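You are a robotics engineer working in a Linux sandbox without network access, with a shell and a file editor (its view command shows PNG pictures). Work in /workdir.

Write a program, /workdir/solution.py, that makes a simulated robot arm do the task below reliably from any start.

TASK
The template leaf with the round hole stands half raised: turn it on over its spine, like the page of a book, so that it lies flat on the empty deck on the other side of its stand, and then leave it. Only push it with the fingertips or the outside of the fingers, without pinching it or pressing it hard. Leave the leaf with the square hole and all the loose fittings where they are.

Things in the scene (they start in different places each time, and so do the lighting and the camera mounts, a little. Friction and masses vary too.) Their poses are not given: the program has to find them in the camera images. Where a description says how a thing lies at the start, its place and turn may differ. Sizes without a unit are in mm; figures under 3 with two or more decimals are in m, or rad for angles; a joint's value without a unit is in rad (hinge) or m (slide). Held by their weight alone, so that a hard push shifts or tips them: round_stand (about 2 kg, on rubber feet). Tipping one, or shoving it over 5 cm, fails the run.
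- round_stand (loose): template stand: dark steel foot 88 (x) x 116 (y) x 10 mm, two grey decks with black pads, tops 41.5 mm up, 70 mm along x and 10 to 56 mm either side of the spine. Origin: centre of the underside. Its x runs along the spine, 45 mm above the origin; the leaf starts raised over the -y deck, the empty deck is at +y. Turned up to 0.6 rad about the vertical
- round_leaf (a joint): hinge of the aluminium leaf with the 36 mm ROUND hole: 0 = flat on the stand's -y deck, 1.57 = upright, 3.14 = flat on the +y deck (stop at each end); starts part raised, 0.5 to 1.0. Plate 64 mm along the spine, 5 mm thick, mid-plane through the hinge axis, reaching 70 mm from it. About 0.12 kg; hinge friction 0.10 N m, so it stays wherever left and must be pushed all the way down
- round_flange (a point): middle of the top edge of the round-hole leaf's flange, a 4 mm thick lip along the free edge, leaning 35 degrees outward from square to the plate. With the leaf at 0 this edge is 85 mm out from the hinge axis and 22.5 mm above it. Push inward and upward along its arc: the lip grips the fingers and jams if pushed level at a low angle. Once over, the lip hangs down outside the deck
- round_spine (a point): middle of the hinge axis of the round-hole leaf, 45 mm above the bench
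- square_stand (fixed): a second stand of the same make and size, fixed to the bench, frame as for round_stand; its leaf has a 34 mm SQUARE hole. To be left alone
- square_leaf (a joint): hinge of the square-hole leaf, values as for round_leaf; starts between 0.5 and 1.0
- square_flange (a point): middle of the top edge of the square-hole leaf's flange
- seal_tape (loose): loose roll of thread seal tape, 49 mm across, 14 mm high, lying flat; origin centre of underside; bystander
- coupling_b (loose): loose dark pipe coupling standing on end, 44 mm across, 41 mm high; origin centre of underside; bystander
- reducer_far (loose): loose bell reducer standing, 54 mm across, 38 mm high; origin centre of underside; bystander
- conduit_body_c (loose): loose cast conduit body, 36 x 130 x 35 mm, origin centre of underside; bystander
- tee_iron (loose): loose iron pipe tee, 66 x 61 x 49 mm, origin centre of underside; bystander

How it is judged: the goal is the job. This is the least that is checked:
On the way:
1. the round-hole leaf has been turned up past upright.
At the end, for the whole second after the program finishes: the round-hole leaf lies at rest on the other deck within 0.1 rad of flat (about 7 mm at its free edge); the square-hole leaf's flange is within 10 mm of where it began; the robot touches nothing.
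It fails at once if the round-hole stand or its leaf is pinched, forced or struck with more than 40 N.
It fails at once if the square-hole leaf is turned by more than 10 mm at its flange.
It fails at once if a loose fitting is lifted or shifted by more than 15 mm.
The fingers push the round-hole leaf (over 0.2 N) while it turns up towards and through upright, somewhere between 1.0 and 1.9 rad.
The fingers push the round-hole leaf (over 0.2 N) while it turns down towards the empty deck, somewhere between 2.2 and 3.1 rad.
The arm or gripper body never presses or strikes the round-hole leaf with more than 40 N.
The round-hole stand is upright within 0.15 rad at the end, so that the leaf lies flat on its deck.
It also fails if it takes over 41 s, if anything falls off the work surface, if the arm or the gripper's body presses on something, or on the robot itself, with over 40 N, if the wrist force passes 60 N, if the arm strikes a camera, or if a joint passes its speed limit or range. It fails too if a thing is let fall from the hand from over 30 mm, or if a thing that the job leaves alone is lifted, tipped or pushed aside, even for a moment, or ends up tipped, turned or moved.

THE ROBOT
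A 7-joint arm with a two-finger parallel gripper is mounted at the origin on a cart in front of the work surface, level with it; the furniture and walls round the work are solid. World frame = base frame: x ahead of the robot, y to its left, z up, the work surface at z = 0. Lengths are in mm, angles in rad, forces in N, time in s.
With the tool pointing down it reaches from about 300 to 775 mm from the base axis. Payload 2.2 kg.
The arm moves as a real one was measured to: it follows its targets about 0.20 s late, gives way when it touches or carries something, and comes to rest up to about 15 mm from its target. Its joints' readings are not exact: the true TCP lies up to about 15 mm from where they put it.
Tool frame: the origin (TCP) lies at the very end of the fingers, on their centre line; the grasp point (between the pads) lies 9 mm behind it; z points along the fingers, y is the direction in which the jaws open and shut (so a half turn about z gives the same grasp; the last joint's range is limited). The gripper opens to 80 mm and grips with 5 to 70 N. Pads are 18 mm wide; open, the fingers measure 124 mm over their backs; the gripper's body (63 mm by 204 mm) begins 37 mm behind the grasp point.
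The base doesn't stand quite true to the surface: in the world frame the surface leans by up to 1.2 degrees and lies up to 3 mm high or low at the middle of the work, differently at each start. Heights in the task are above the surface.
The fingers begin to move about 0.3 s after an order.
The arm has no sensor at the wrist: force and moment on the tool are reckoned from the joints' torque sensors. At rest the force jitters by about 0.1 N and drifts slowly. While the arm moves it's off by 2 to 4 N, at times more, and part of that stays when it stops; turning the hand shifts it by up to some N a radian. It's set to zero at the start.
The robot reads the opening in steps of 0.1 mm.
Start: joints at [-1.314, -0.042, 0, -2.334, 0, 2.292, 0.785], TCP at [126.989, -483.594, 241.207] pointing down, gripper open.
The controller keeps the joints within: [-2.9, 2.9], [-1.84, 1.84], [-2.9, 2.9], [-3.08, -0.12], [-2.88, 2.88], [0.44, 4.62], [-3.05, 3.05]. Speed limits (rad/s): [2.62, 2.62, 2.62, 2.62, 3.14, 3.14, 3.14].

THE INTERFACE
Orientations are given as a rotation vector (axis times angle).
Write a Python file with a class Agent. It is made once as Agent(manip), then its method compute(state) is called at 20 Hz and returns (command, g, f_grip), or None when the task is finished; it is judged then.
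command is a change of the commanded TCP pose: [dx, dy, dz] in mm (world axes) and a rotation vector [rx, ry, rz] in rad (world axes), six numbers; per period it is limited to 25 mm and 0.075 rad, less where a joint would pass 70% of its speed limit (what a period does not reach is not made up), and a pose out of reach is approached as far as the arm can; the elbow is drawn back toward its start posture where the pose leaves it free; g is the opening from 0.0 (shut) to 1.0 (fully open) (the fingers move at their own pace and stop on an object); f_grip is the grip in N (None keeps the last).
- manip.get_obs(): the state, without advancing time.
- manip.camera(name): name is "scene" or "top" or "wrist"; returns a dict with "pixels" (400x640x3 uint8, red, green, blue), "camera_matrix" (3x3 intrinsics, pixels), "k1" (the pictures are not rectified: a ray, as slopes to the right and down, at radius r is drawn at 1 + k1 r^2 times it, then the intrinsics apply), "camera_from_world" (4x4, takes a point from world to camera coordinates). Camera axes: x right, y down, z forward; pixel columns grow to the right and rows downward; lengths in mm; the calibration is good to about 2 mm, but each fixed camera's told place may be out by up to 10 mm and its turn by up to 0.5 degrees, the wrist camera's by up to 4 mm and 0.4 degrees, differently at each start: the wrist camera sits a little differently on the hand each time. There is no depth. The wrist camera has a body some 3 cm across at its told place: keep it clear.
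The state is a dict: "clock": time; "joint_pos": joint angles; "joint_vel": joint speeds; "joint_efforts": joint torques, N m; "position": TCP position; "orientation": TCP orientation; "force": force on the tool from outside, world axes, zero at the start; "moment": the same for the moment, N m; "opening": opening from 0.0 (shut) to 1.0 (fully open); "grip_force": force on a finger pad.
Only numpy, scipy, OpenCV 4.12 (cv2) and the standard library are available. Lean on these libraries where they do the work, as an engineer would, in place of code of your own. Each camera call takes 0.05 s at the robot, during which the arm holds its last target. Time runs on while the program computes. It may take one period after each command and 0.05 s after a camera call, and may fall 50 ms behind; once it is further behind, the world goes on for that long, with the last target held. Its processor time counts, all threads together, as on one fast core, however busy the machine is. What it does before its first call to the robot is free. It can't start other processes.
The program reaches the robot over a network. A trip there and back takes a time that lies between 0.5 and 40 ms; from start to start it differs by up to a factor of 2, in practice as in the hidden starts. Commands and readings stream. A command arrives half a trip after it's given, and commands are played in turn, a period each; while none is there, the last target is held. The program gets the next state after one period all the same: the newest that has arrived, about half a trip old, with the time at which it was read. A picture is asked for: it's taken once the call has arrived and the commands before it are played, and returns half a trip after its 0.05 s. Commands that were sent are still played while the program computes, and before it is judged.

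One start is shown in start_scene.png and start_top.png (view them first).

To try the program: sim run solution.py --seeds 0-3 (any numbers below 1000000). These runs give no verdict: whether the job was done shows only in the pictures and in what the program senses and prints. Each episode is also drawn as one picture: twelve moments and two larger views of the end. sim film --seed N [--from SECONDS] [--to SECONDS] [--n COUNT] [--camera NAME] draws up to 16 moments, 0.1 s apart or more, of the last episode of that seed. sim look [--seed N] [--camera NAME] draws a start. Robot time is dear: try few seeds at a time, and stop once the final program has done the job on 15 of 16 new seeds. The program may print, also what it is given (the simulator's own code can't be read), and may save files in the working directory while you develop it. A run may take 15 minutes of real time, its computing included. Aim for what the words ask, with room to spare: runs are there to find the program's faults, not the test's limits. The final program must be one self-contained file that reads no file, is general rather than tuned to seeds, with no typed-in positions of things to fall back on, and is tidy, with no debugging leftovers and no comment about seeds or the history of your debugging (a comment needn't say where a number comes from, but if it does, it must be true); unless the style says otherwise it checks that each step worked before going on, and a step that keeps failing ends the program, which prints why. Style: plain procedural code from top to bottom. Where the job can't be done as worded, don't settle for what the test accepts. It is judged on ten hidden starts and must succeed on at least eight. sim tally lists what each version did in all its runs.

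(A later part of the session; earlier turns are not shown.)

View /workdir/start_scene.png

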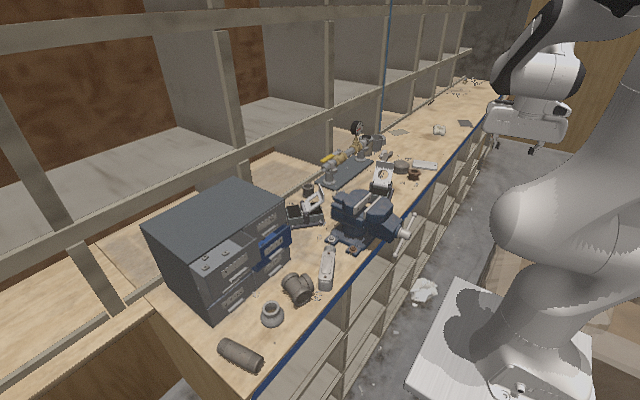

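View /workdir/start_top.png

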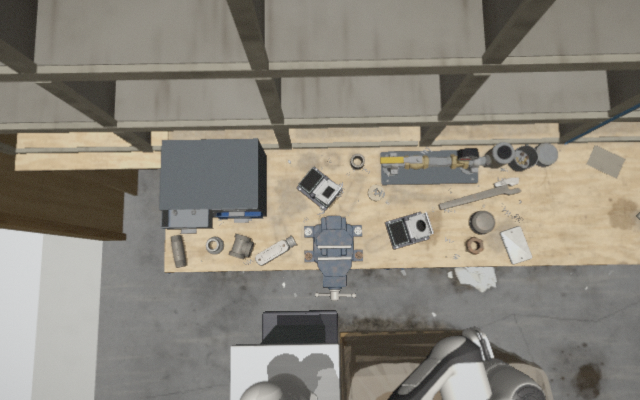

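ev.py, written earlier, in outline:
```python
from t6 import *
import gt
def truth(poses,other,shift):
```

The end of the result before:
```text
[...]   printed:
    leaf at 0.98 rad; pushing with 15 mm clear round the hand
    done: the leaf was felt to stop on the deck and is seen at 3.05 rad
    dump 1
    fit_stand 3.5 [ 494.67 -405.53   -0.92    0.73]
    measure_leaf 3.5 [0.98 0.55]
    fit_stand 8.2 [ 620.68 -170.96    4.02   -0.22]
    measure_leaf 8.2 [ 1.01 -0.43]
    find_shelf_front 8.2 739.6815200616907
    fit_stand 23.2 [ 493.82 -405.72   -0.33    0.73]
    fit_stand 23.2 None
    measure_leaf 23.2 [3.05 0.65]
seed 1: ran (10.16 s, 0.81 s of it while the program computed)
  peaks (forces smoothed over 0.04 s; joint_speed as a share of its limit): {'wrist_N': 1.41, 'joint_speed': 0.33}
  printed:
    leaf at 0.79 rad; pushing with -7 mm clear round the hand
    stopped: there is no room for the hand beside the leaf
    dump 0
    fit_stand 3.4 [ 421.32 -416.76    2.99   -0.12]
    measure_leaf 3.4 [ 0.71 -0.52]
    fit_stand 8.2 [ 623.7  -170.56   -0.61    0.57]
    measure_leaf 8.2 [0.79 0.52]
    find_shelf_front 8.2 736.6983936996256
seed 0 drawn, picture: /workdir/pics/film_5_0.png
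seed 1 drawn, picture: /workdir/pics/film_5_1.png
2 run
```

```bash
cd /workdir; cat > an.py <<'E'
from ev import *
import sys
def load(n): return pickle.load(open(f'runs/{n:03d}.pkl','rb'))
def calls(D,n): return [c for c in D['calls'] if c[0]==n]
def trace(D,step=3):
    t=calls(D,'map_clearance')[0][2][1];t0=calls(D,'plan_push')[0][1]
    for st,pose,tg in D['log'][::step]:
        if st['clock']>t0 and st['position'][2]<150:
            print('%.2f'%st['clock'],S.world_to_stand(t,st['position']).round(1),S.world_to_stand(t,pose[:3]).round(1),(tg-pose[:3]).round(1),(S.world_to_stand(t,st['force']+t[:3])).round(1),pose[3:])
def maps(D):
    a=calls(D,'map_clearance')[0][2];cl=S.map_clearance(*a);ims=[]
    for p,sh,m in a[0]:
        w=S.bare_wood(p,[a[1],a[2]],m);im=p['pixels'][...,::-1].copy();im[w>0]=im[w>0]//2+np.array([0,110,0],'u1');ims.append(im)
    poses,room=S.plan_push(a[1],[c[3][0] for c in calls(D,'measure_leaf') if c[3][1]>0][0],cl);print(poses,room)
    ims.append(cv2.copyMakeBorder(cv2.resize(draw(cl,a[1],poses),(400,400)),0,0,0,240,0))
    ims+=[0*ims[0]]*(-len(ims)%3)
    cv2.imwrite('m.png',np.vstack([np.hstack(ims[i:i+3]) for i in range(0,len(ims),3)]))
if __name__=='__main__':
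    D=load(int(sys.argv[2]));globals()[sys.argv[1]](D)
E
python3 an.py trace 1; python3 an.py maps 0
```

View /workdir/m.png

View /workdir/pics/film_5_0.png

```text
12.07 [-18.4 -70.2 144.3] [-19.  -71.3 118.5] [ 2.9 -2.7  2. ] [-3.8 -6.9 -0.3] [ 2.61  0.32 -0.36]
12.22 [-18.3 -70.  130.5] [-19.  -71.3 106.5] [ 3.  -2.9  1.3] [-3.8 -6.3 -0.4] [ 2.61  0.32 -0.36]
12.38 [-18.3 -69.6 116.4] [-19.  -71.3  95.6] [ 3.  -3.2  0.9] [-4.4 -6.1  0.9] [ 2.61  0.32 -0.36]
12.53 [-18.2 -69.  103.6] [-19.  -71.3  89.6] [ 3.2 -3.5  0.7] [-3.6 -7.2 -0.7] [ 2.61  0.32 -0.36]
12.68 [-18.1 -68.3  93.6] [-19.  -71.3  88.5] [ 3.4 -4.   0.6] [-4.  -6.8 -0.9] [ 2.61  0.32 -0.36]
12.82 [-18.  -68.2  88.8] [-19.  -71.3  88.5] [ 3.9 -4.9  0.5] [-2.9 -6.9 -0.6] [ 2.61  0.32 -0.36]
12.97 [-17.9 -69.4  88.7] [-19.  -71.3  88.5] [ 4.1 -5.6  0.5] [-3.5 -7.4 -0.4] [ 2.61  0.32 -0.36]
13.12 [-18.1 -70.8  89.8] [-18.9 -71.   88.5] [ 4.1 -6.   0.3] [-3.5 -7.1 -0.3] [ 2.61  0.32 -0.36]
13.28 [-18.4 -71.5  90.1] [-18.8 -68.5  88.8] [ 4.  -6.1 -0.1] [-4.  -7.2 -0.8] [ 2.61  0.34 -0.34]
13.43 [-18.7 -71.5  89.4] [-18.6 -63.4  89.4] [ 3.8 -6.  -0.3] [-4.3 -6.2 -0.4] [ 2.61  0.36 -0.32]
13.57 [-18.4 -69.1  88.2] [-18.4 -57.5  90.2] [ 3.5 -5.8 -0.2] [-4.5 -7.3 -0.7] [ 2.61  0.39 -0.3 ]
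13.72 [-17.7 -63.6  88.2] [-18.2 -51.8  91.8] [ 3.1 -5.5  0. ] [-3.8 -7.9 -1.7] [ 2.61  0.41 -0.28]
13.88 [-17.6 -58.6  89. ] [-18.2 -46.4  94.4] [ 2.5 -5.2  0.4] [-3.4 -6.4 -0.4] [ 2.61  0.41 -0.28]
14.03 [-17.9 -55.5  88.7] [-18.2 -41.   96.9] [ 1.8 -4.5  1.1] [-3.8 -6.2 -1.1] [ 2.61  0.41 -0.28]
14.18 [-18.1 -54.7  88.9] [-18.2 -35.4  98.9] [ 0.5 -3.1  2.3] [-3.9 -6.4 -0.9] [ 2.61  0.41 -0.28]
14.32 [-18.  -51.2  90.4] [-18.2 -29.6 100.3] [-1.3 -1.2  3.9] [-4.2 -6.9 -1.6] [ 2.61  0.4  -0.27]
14.47 [-18.2 -45.2  93.8] [-18.3 -23.7 101.4] [-3.   0.8  5.4] [-3.9 -9.9 -2.2] [ 2.61  0.38 -0.24]
14.62 [-18.2 -38.   97.9] [-18.4 -17.8 102. ] [-4.7  2.6  6.2] [-4.1 -9.8 -2.5] [ 2.61  0.35 -0.21]
14.78 [-18.1 -29.8 101.6] [-17.9 -11.9 102.3] [-6.   4.1  6.4] [-3.9 -9.2 -1.8] [ 2.61  0.36 -0.17]
14.93 [-18.2 -20.8 104.4] [-16.9  -6.  102.1] [-7.   5.1  6.1] [-5.  -9.5 -1.6] [ 2.61  0.39 -0.13]
15.07 [-17.9 -12.9 105.1] [-16.   -0.1 101.5] [-7.5  5.7  5.5] [-6.3 -9.1  0.1] [ 2.61  0.4  -0.09]
15.22 [-17.8  -4.9 104.5] [-15.4   5.8 100.7] [-7.6  6.1  4.8] [-5.6 -8.8  0.9] [ 2.61  0.37 -0.05]
15.38 [-17.3   0.9 103. ] [-14.5  11.5  99.3] [-7.5  6.5  4.4] [-6.  -9.1 -0.5] [ 2.61  0.36 -0.01]
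15.53 [-15.6   7.  100.6] [-13.1  17.1  97.6] [-7.5  6.8  4.2] [-6.6 -8.9 -1.2] [2.61 0.38 0.02]
15.68 [-13.3  14.5  98.4] [-11.9  22.4  95.4] [-7.5  6.6  4.2] [-4.4 -9.5 -2.2] [2.61 0.41 0.06]
15.82 [-12.1  23.4  96.9] [-11.6  27.6  92.7] [-7.1  6.   4.3] [-5.2 -8.5 -3.2] [2.61 0.39 0.1 ]
15.97 [-11.9  30.3  95.4] [-11.6  32.4  89.8] [-6.2  5.   4.2] [-3.4 -7.6 -2.6] [2.6  0.37 0.13]
16.12 [-11.7  34.1  93.4] [-10.6  36.5  87.6] [-5.4  4.1  3.8] [-4.9 -7.9 -2.3] [2.57 0.39 0.15]
16.27 [-10.4  38.1  92. ] [-8.7 40.  86.1] [-4.8  3.3  3.3] [-4.8 -8.2 -1.3] [2.51 0.43 0.15]
16.43 [-9.8 43.8 90.9] [-6.8 43.5 84.6] [-4.2  2.3  2.4] [-4.2 -7.8 -2.8] [2.46 0.48 0.15]
16.57 [-10.1  48.5  89.3] [-6.1 47.3 82.1] [-2.9  1.3  1.6] [-4.1 -8.5 -2.4] [2.42 0.49 0.16]
16.73 [-10.2  50.8  86.6] [-6.7 51.3 78.5] [-1.3  0.7  0.9] [-4.8 -7.2 -2.7] [2.41 0.48 0.19]
16.88 [-10.   52.8  82.7] [-7.7 55.4 74.3] [0.1 0.5 0.5] [-5.5 -7.6 -1. ] [2.41 0.45 0.22]
17.02 [-9.7 54.9 78.6] [-8.1 59.3 69.9] [1.  0.5 0.2] [-6.7 -7.2 -0.5] [2.41 0.44 0.23]
17.18 [-8.1 57.  75.1] [-7.9 63.4 65.7] [ 1.3  0.5 -0.3] [-6.6 -6.8 -1.1] [2.41 0.44 0.23]
17.32 [-6.  59.1 71.8] [-7.8 66.3 63.3] [ 0.9  0.4 -0.9] [-6.7 -7.7 -1.9] [2.41 0.44 0.23]
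17.48 [-5.3 61.5 68.4] [-7.7 67.5 62.6] [ 0.1  0.5 -1.8] [-6.9 -8.5 -2.2] [2.41 0.44 0.23]
17.62 [-5.4 63.7 65.5] [-7.7 67.5 62.6] [-1.1  0.7 -2.7] [-6.6 -7.7 -3.5] [2.41 0.44 0.23]
17.77 [-5.5 65.2 63.7] [-7.7 67.5 62.6] [-2.1  0.9 -3.2] [-5.7 -6.7 -2.7] [2.41 0.44 0.23]
17.93 [-5.6 66.1 62.6] [-7.7 67.5 60.8] [-2.1  0.9 -3.2] [-5.3 -6.8 -2.6] [2.41 0.44 0.23]
18.07 [-5.7 66.7 61.7] [-7.7 67.5 59. ] [-2.1  0.9 -3.2] [-4.6 -7.1 -1.7] [2.41 0.44 0.23]
18.23 [-5.7 67.1 60.9] [-7.7 67.5 57.2] [-2.1  0.9 -3.2] [-5.2 -7.2 -2. ] [2.41 0.44 0.23]
18.38 [-5.8 67.5 59.9] [-7.7 67.5 55.4] [-2.1  0.9 -3.2] [-5.2 -7.4 -1.7] [2.41 0.44 0.23]
18.52 [-5.8 67.6 58.4] [-7.7 67.5 53.6] [-2.1  0.9 -3.2] [-4.9 -7.8 -0.6] [2.41 0.44 0.23]
18.68 [-5.8 67.9 56.6] [-7.7 67.5 51.8] [-2.1  0.9 -3.2] [-4.4 -7.  -1.2] [2.41 0.44 0.23]
18.82 [-5.8 68.1 54.7] [-7.7 67.5 50. ] [-2.1  0.9 -3.2] [-4.8 -6.8 -1.6] [2.41 0.44 0.23]
18.98 [-5.8 68.  54.3] [-7.7 67.5 48.2] [-2.1  0.9 -3.2] [-4.9 -7.4  1. ] [2.41 0.44 0.23]
19.12 [-5.8 68.  54.3] [-7.7 67.5 46.4] [-2.1  0.9 -3.2] [-4.6 -7.6  1.2] [2.41 0.44 0.23]
19.27 [-5.8 68.  54.2] [-7.7 67.5 44.6] [-2.1  0.9 -3.2] [-4.5 -7.2  2. ] [2.41 0.44 0.23]
19.43 [-5.8 68.  54.1] [-7.7 67.5 42.8] [-2.1  0.9 -3.2] [-4.6 -7.1  2.8] [2.41 0.44 0.23]
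19.57 [-5.8 68.  54. ] [-7.7 67.5 41. ] [-2.1  0.9 -3.2] [-4.3 -7.   3.8] [2.41 0.44 0.23]
19.73 [-5.8 68.  53.9] [-7.7 67.5 39.2] [-2.1  0.9 -3.2] [-4.4 -6.8  5.1] [2.41 0.44 0.23]
19.88 [-5.8 68.  53.8] [-7.7 67.5 38. ] [-2.1  0.9 -3.2] [-4.6 -6.6  6. ] [2.41 0.44 0.23]
20.02 [-5.8 68.  53.7] [-7.7 67.5 41.5] [-2.1  0.9 -3.2] [-4.5 -6.5  6.8] [2.41 0.44 0.23]
20.18 [-5.8 68.  53.8] [-7.7 67.5 49.5] [-2.1  0.9 -3.2] [-4.2 -6.7  6.9] [2.41 0.44 0.23]
20.32 [-5.8 67.9 53.9] [-7.7 67.5 56.3] [-2.1  0.9 -3.2] [-4.2 -6.2  4.7] [2.41 0.44 0.23]
20.48 [-5.8 67.8 54.2] [-7.7 67.5 58. ] [-2.1  0.9 -3.2] [-4.2 -6.   1.6] [2.41 0.44 0.23]
20.62 [-5.8 67.8 54.3] [-7.7 67.5 63.6] [-2.1  0.9 -3.2] [-4.1 -5.7  0.7] [2.41 0.44 0.23]
20.77 [-5.8 67.6 54.6] [-7.7 67.5 85.9] [-2.1  0.9 -3.2] [-4.3 -5.4 -1.5] [2.41 0.44 0.23]
20.93 [-5.8 66.4 59.1] [ -7.7  67.5 123. ] [-2.1  0.9 -3.2] [-5.6 -5.2 -5.7] [2.41 0.44 0.23]
21.07 [-5.6 65.7 80.6] [ -7.7  67.5 162. ] [-2.1  0.9 -3.2] [-4.7 -5.7 -4.2] [2.41 0.44 0.23]
21.23 [ -5.3  64.7 119.6] [ -7.7  67.5 201. ] [-2.1  0.9 -3.2] [-4.6 -5.8 -2.5] [2.41 0.44 0.23]
[[ 655.98 -243.96   92.48    0.43    0.      0.  ]
 [ 646.36 -231.33   99.93    0.63   -0.06    0.1 ]
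 [ 641.36 -223.47  107.07    0.63   -0.06    0.1 ]
 [ 635.83 -214.75  112.65    0.63   -0.06    0.1 ]
 [ 642.26 -224.88  112.65    0.63   -0.06    0.1 ]
 [ 644.28 -228.05   98.69    0.63   -0.06    0.1 ]
 [ 637.84 -217.92   98.69    0.63   -0.06    0.1 ]
 [ 630.81 -206.84  103.5     0.63   -0.13    0.2 ]
 [ 623.3  -195.03  105.47    0.63   -0.13    0.2 ]
 [ 615.57 -184.8   104.01    0.63   -0.03    0.27]
 [ 608.49 -175.06  101.91    0.63   -0.03    0.27]
 [ 602.12 -164.19   94.01    0.63    0.24    0.29]
 [ 594.39 -153.81   87.03    0.43    0.34    0.36]
 [ 587.6  -143.07   80.69    0.43    0.34    0.36]
 [ 581.1  -137.53   72.78    0.23    0.18    0.4 ]
 [ 576.13 -124.12   64.93    0.03    0.28    0.46]
 [ 575.27 -118.59   53.6    -0.17    0.28    0.46]] -6.828014965692931
```

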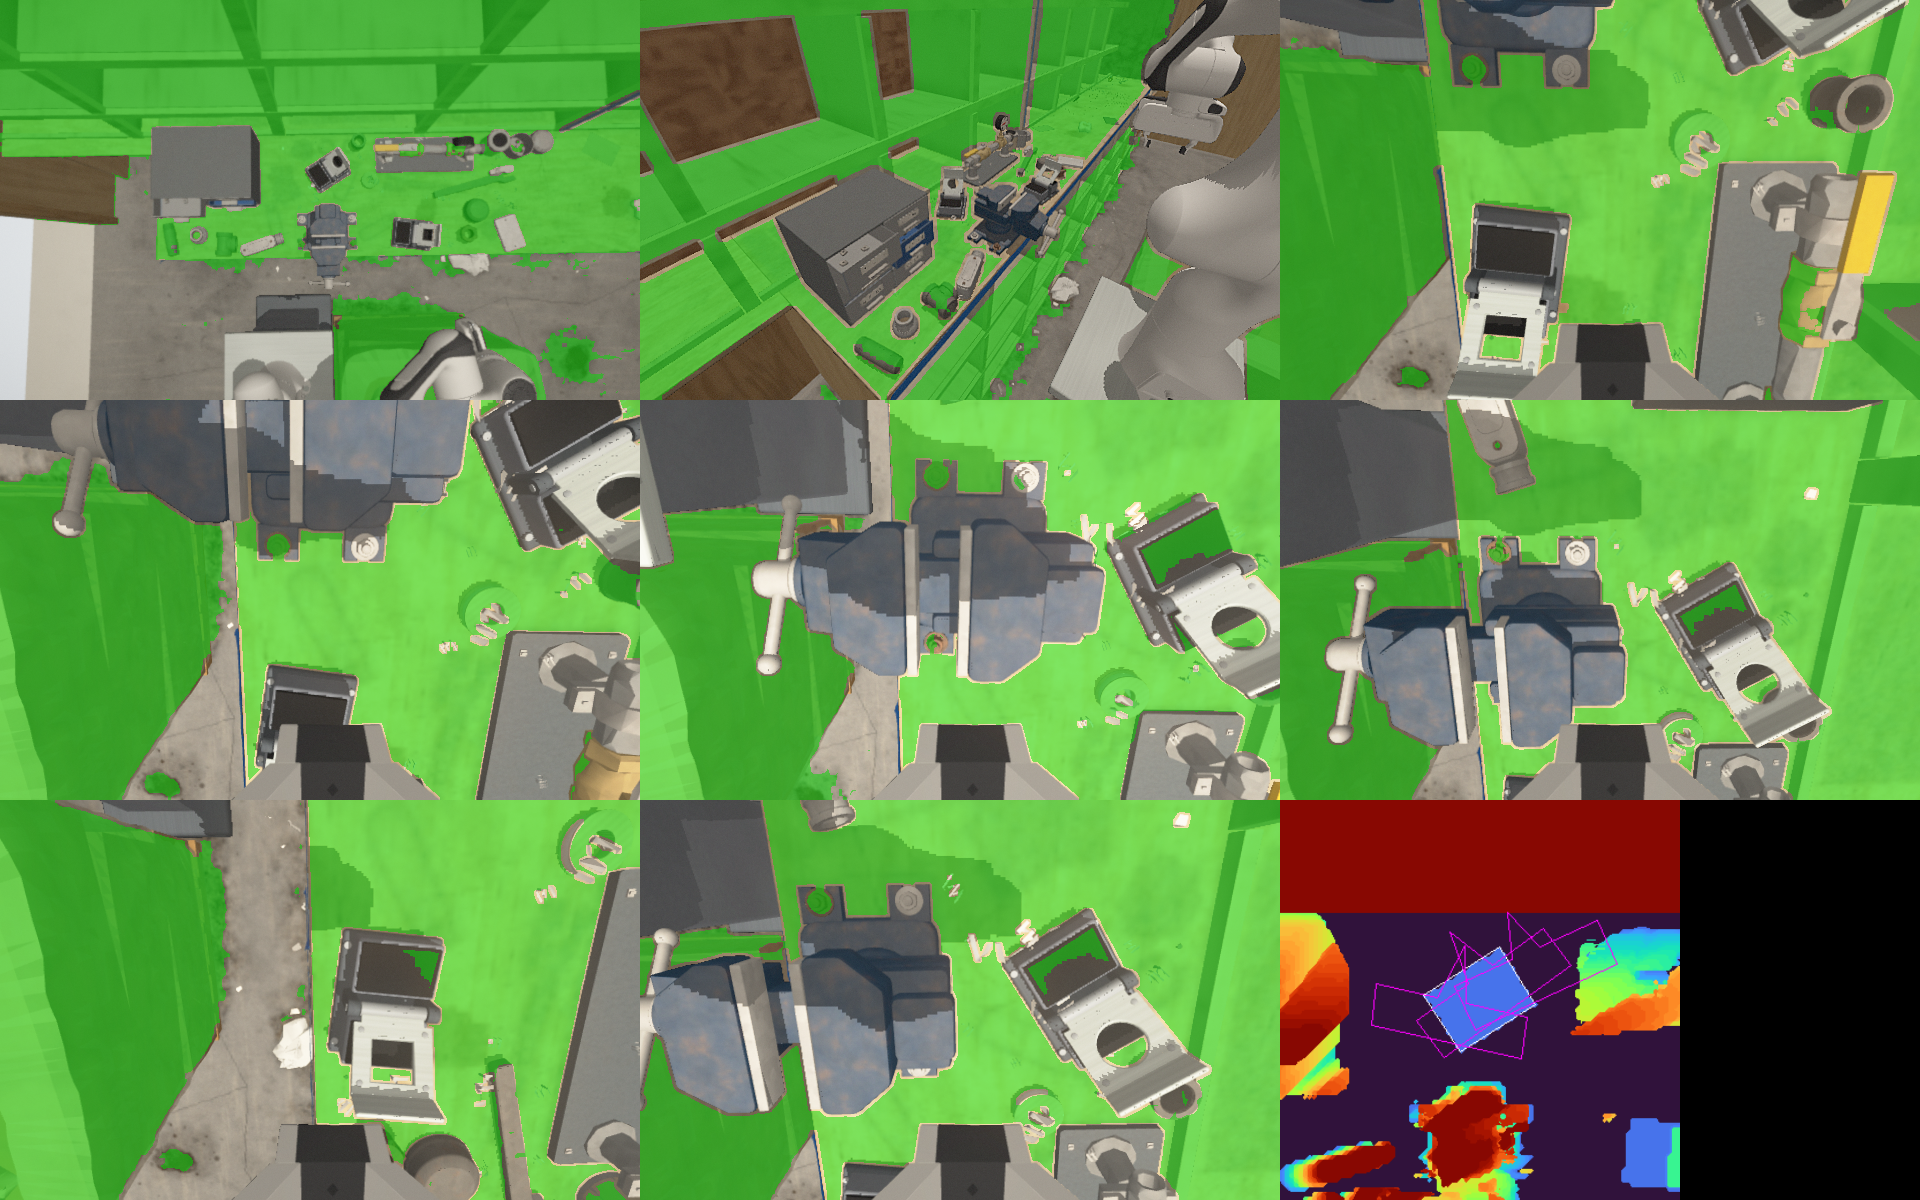

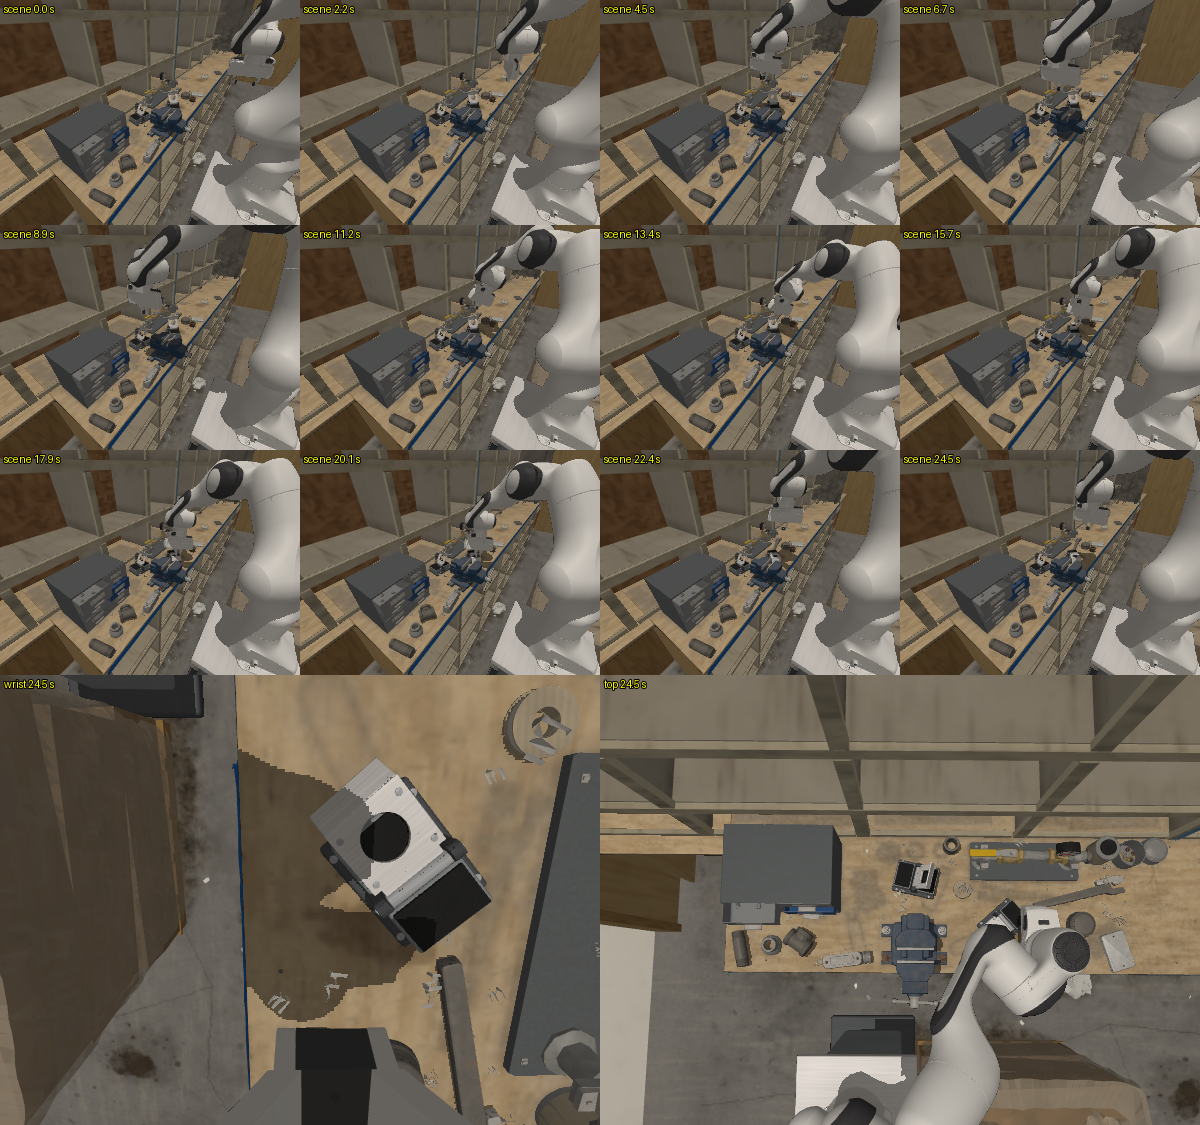

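```bash
cd /workdir; cat > syn.py <<'E'
from ev import *
import itertools, sys
from scipy.spatial.transform import Rotation as Rot
D0=pickle.load(open('d/p0.pkl','rb'))
R0=Rot.from_rotvec(D0['st']['orientation']).as_matrix();H=np.eye(4);H[:3,:3]=R0;H[:3,3]=D0['st']['position'];X=D0['wrist']['camera_from_world']@H
BX=[b for b in gt.B if b[0]<745]+[(622,730,-600,-302,0,10),(395,500,-240,-68,0,25),(300,400,-190,-120,40,115),(395,440,-40,95,0,35),(-400,373,-400,400,-5,0),(290,373,-900,900,-5,0)]
def hull(m,c,P):
    if ((P@c['camera_from_world'][2,:3]+c['camera_from_world'][2,3])<5).any(): return
    T=c['camera_from_world'];q=P@T[:3,:3].T+T[:3,3];p=q[:,:2]/q[:,2:]*c['camera_matrix'][0,0]+c['camera_matrix'][:2,2]
    cv2.fillConvexPoly(m,cv2.convexHull(p.astype('i4')),0)
box=lambda b:np.array(list(itertools.product(b[:2],b[2:4],b[4:])),float)
def synth(c,stands,wrist):
    c=dict(c,k1=0.);m=np.ones((400,640),'u1')
    for b in BX: hull(m,c,box(b))
    for s in stands:
        hull(m,c,S.stand_to_world(s,box((-44,44,-58,58,0,30))));hull(m,c,S.stand_to_world(s,box((-35,35,-56,56,0,45))));hull(m,c,S.stand_to_world(s,S.leaf_to_stand(.75,[[x,*p] for x in(-32,32) for p in((0,0),(72,-2),(85,23))])))
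    if wrist: cv2.fillConvexPoly(m,np.array([[290,322],[400,322],[490,400],[230,400]]),0)
    c['m']=m;return c
def wrist(pose):
    H=np.eye(4);H[:3,:3]=S.hand_rotation(pose[3:]).as_matrix();H[:3,3]=pose[:3];return dict(D0['wrist'],camera_from_world=X@np.linalg.inv(H))
S.bare_wood=lambda p,st,mg:cv2.erode(p['m'],np.ones((mg,mg),'u1'))
def test(sv,seeds,mid=True,verbose=False):
    R=[];ims=[]
    for s in seeds:
        pp=np.load('d/poses.npy')[s];far,near=[np.array([p[0]+3,p[1]-2,0,np.clip(p[2]+.05,-.6,.6)]) for p in pp]
        ps=[S.look_pose(near)]+[S.look_pose(far)+a for a in np.array(sv,float)]+[S.look_pose(far)]
        if mid: ps+=[(a+b)/2 for a,b in zip(ps,ps[1:])]
        views=[(synth(D0['top'],[far,near],0),0,3),(synth(D0['scene'],[far,near],0),0,7)]+[(synth(wrist(p),[far,near],1),0,5) for p in ps]
        cl=S.map_clearance(views,far,near,.75,750);o=[]
        for th in (.5,.92):
            poses,room=S.plan_push(far,th,cl);o+=[room,truth(poses,near,np.zeros(3)).min()]
        R.append(o)
        if len(ims)<4: ims.append(draw(cl,far,poses))
        if verbose: print(s,far,np.round(o))
    R=np.array(R);print('planned min/mean',R[:,::2].min().round(),R[:,::2].mean().round(1),'true',R[:,1::2].min().round(),R[:,1::2].mean().round(1),np.sort(R[:,::2].ravel())[:8].round())
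    return np.hstack(ims)
if __name__=='__main__':
    seeds=[1,6,9,16,20,11,37,22,3,18]
    SV=[[[-10,-170,0,0,0,0],[-110,-90,0,0,0,0],[-110,10,15,0,0,0],[-10,60,30,0,0,0]],
    [[-30,-200,100,0,0,0],[-180,-60,120,0,0,0],[-100,70,140,0,0,0],[0,90,70,0,0,0]],
    [[-40,-200,60,0,0,0],[-200,-80,60,.6,0,0],[-120,90,100,0,-.2,0],[0,90,50,0,0,0]],
    [[-60,-170,30,.9,0,0],[-200,-60,50,1.2,0,0],[-120,90,80,0,-.3,0],[0,80,40,0,0,0]],
    [[0,-150,60,-1.5,0,0],[-60,-200,40,0,0,-.3],[-200,-60,70,0,0,-.3],[-120,110,100,0,-.3,0],[0,80,40,0,0,0]]]
    from multiprocessing import Pool
    def f(i): print(i,end=' ');return test(SV[i],seeds)
    cv2.imwrite('m.png',np.vstack(Pool(4).map(f,range(len(SV)))))
E
OMP_NUM_THREADS=1 python3 syn.py
```

View /workdir/m.png

```text
2 planned min/mean -25.0 -6.0 true -7.0 -1.5 [-25. -14. -14. -12.  -9.  -8.  -8.  -8.]
0 planned min/mean -26.0 -6.4 true -7.0 -1.8 [-26. -12. -12. -11. -11. -10.  -9.  -9.]
3 planned min/mean -25.0 -5.0 true -7.0 -1.0 [-25. -13. -11. -10.  -8.  -8.  -7.  -6.]
4 planned min/mean -21.0 0.2 true -4.0 2.6 [-21. -11.  -8.  -7.  -1.  -1.  -1.  -1.]
```

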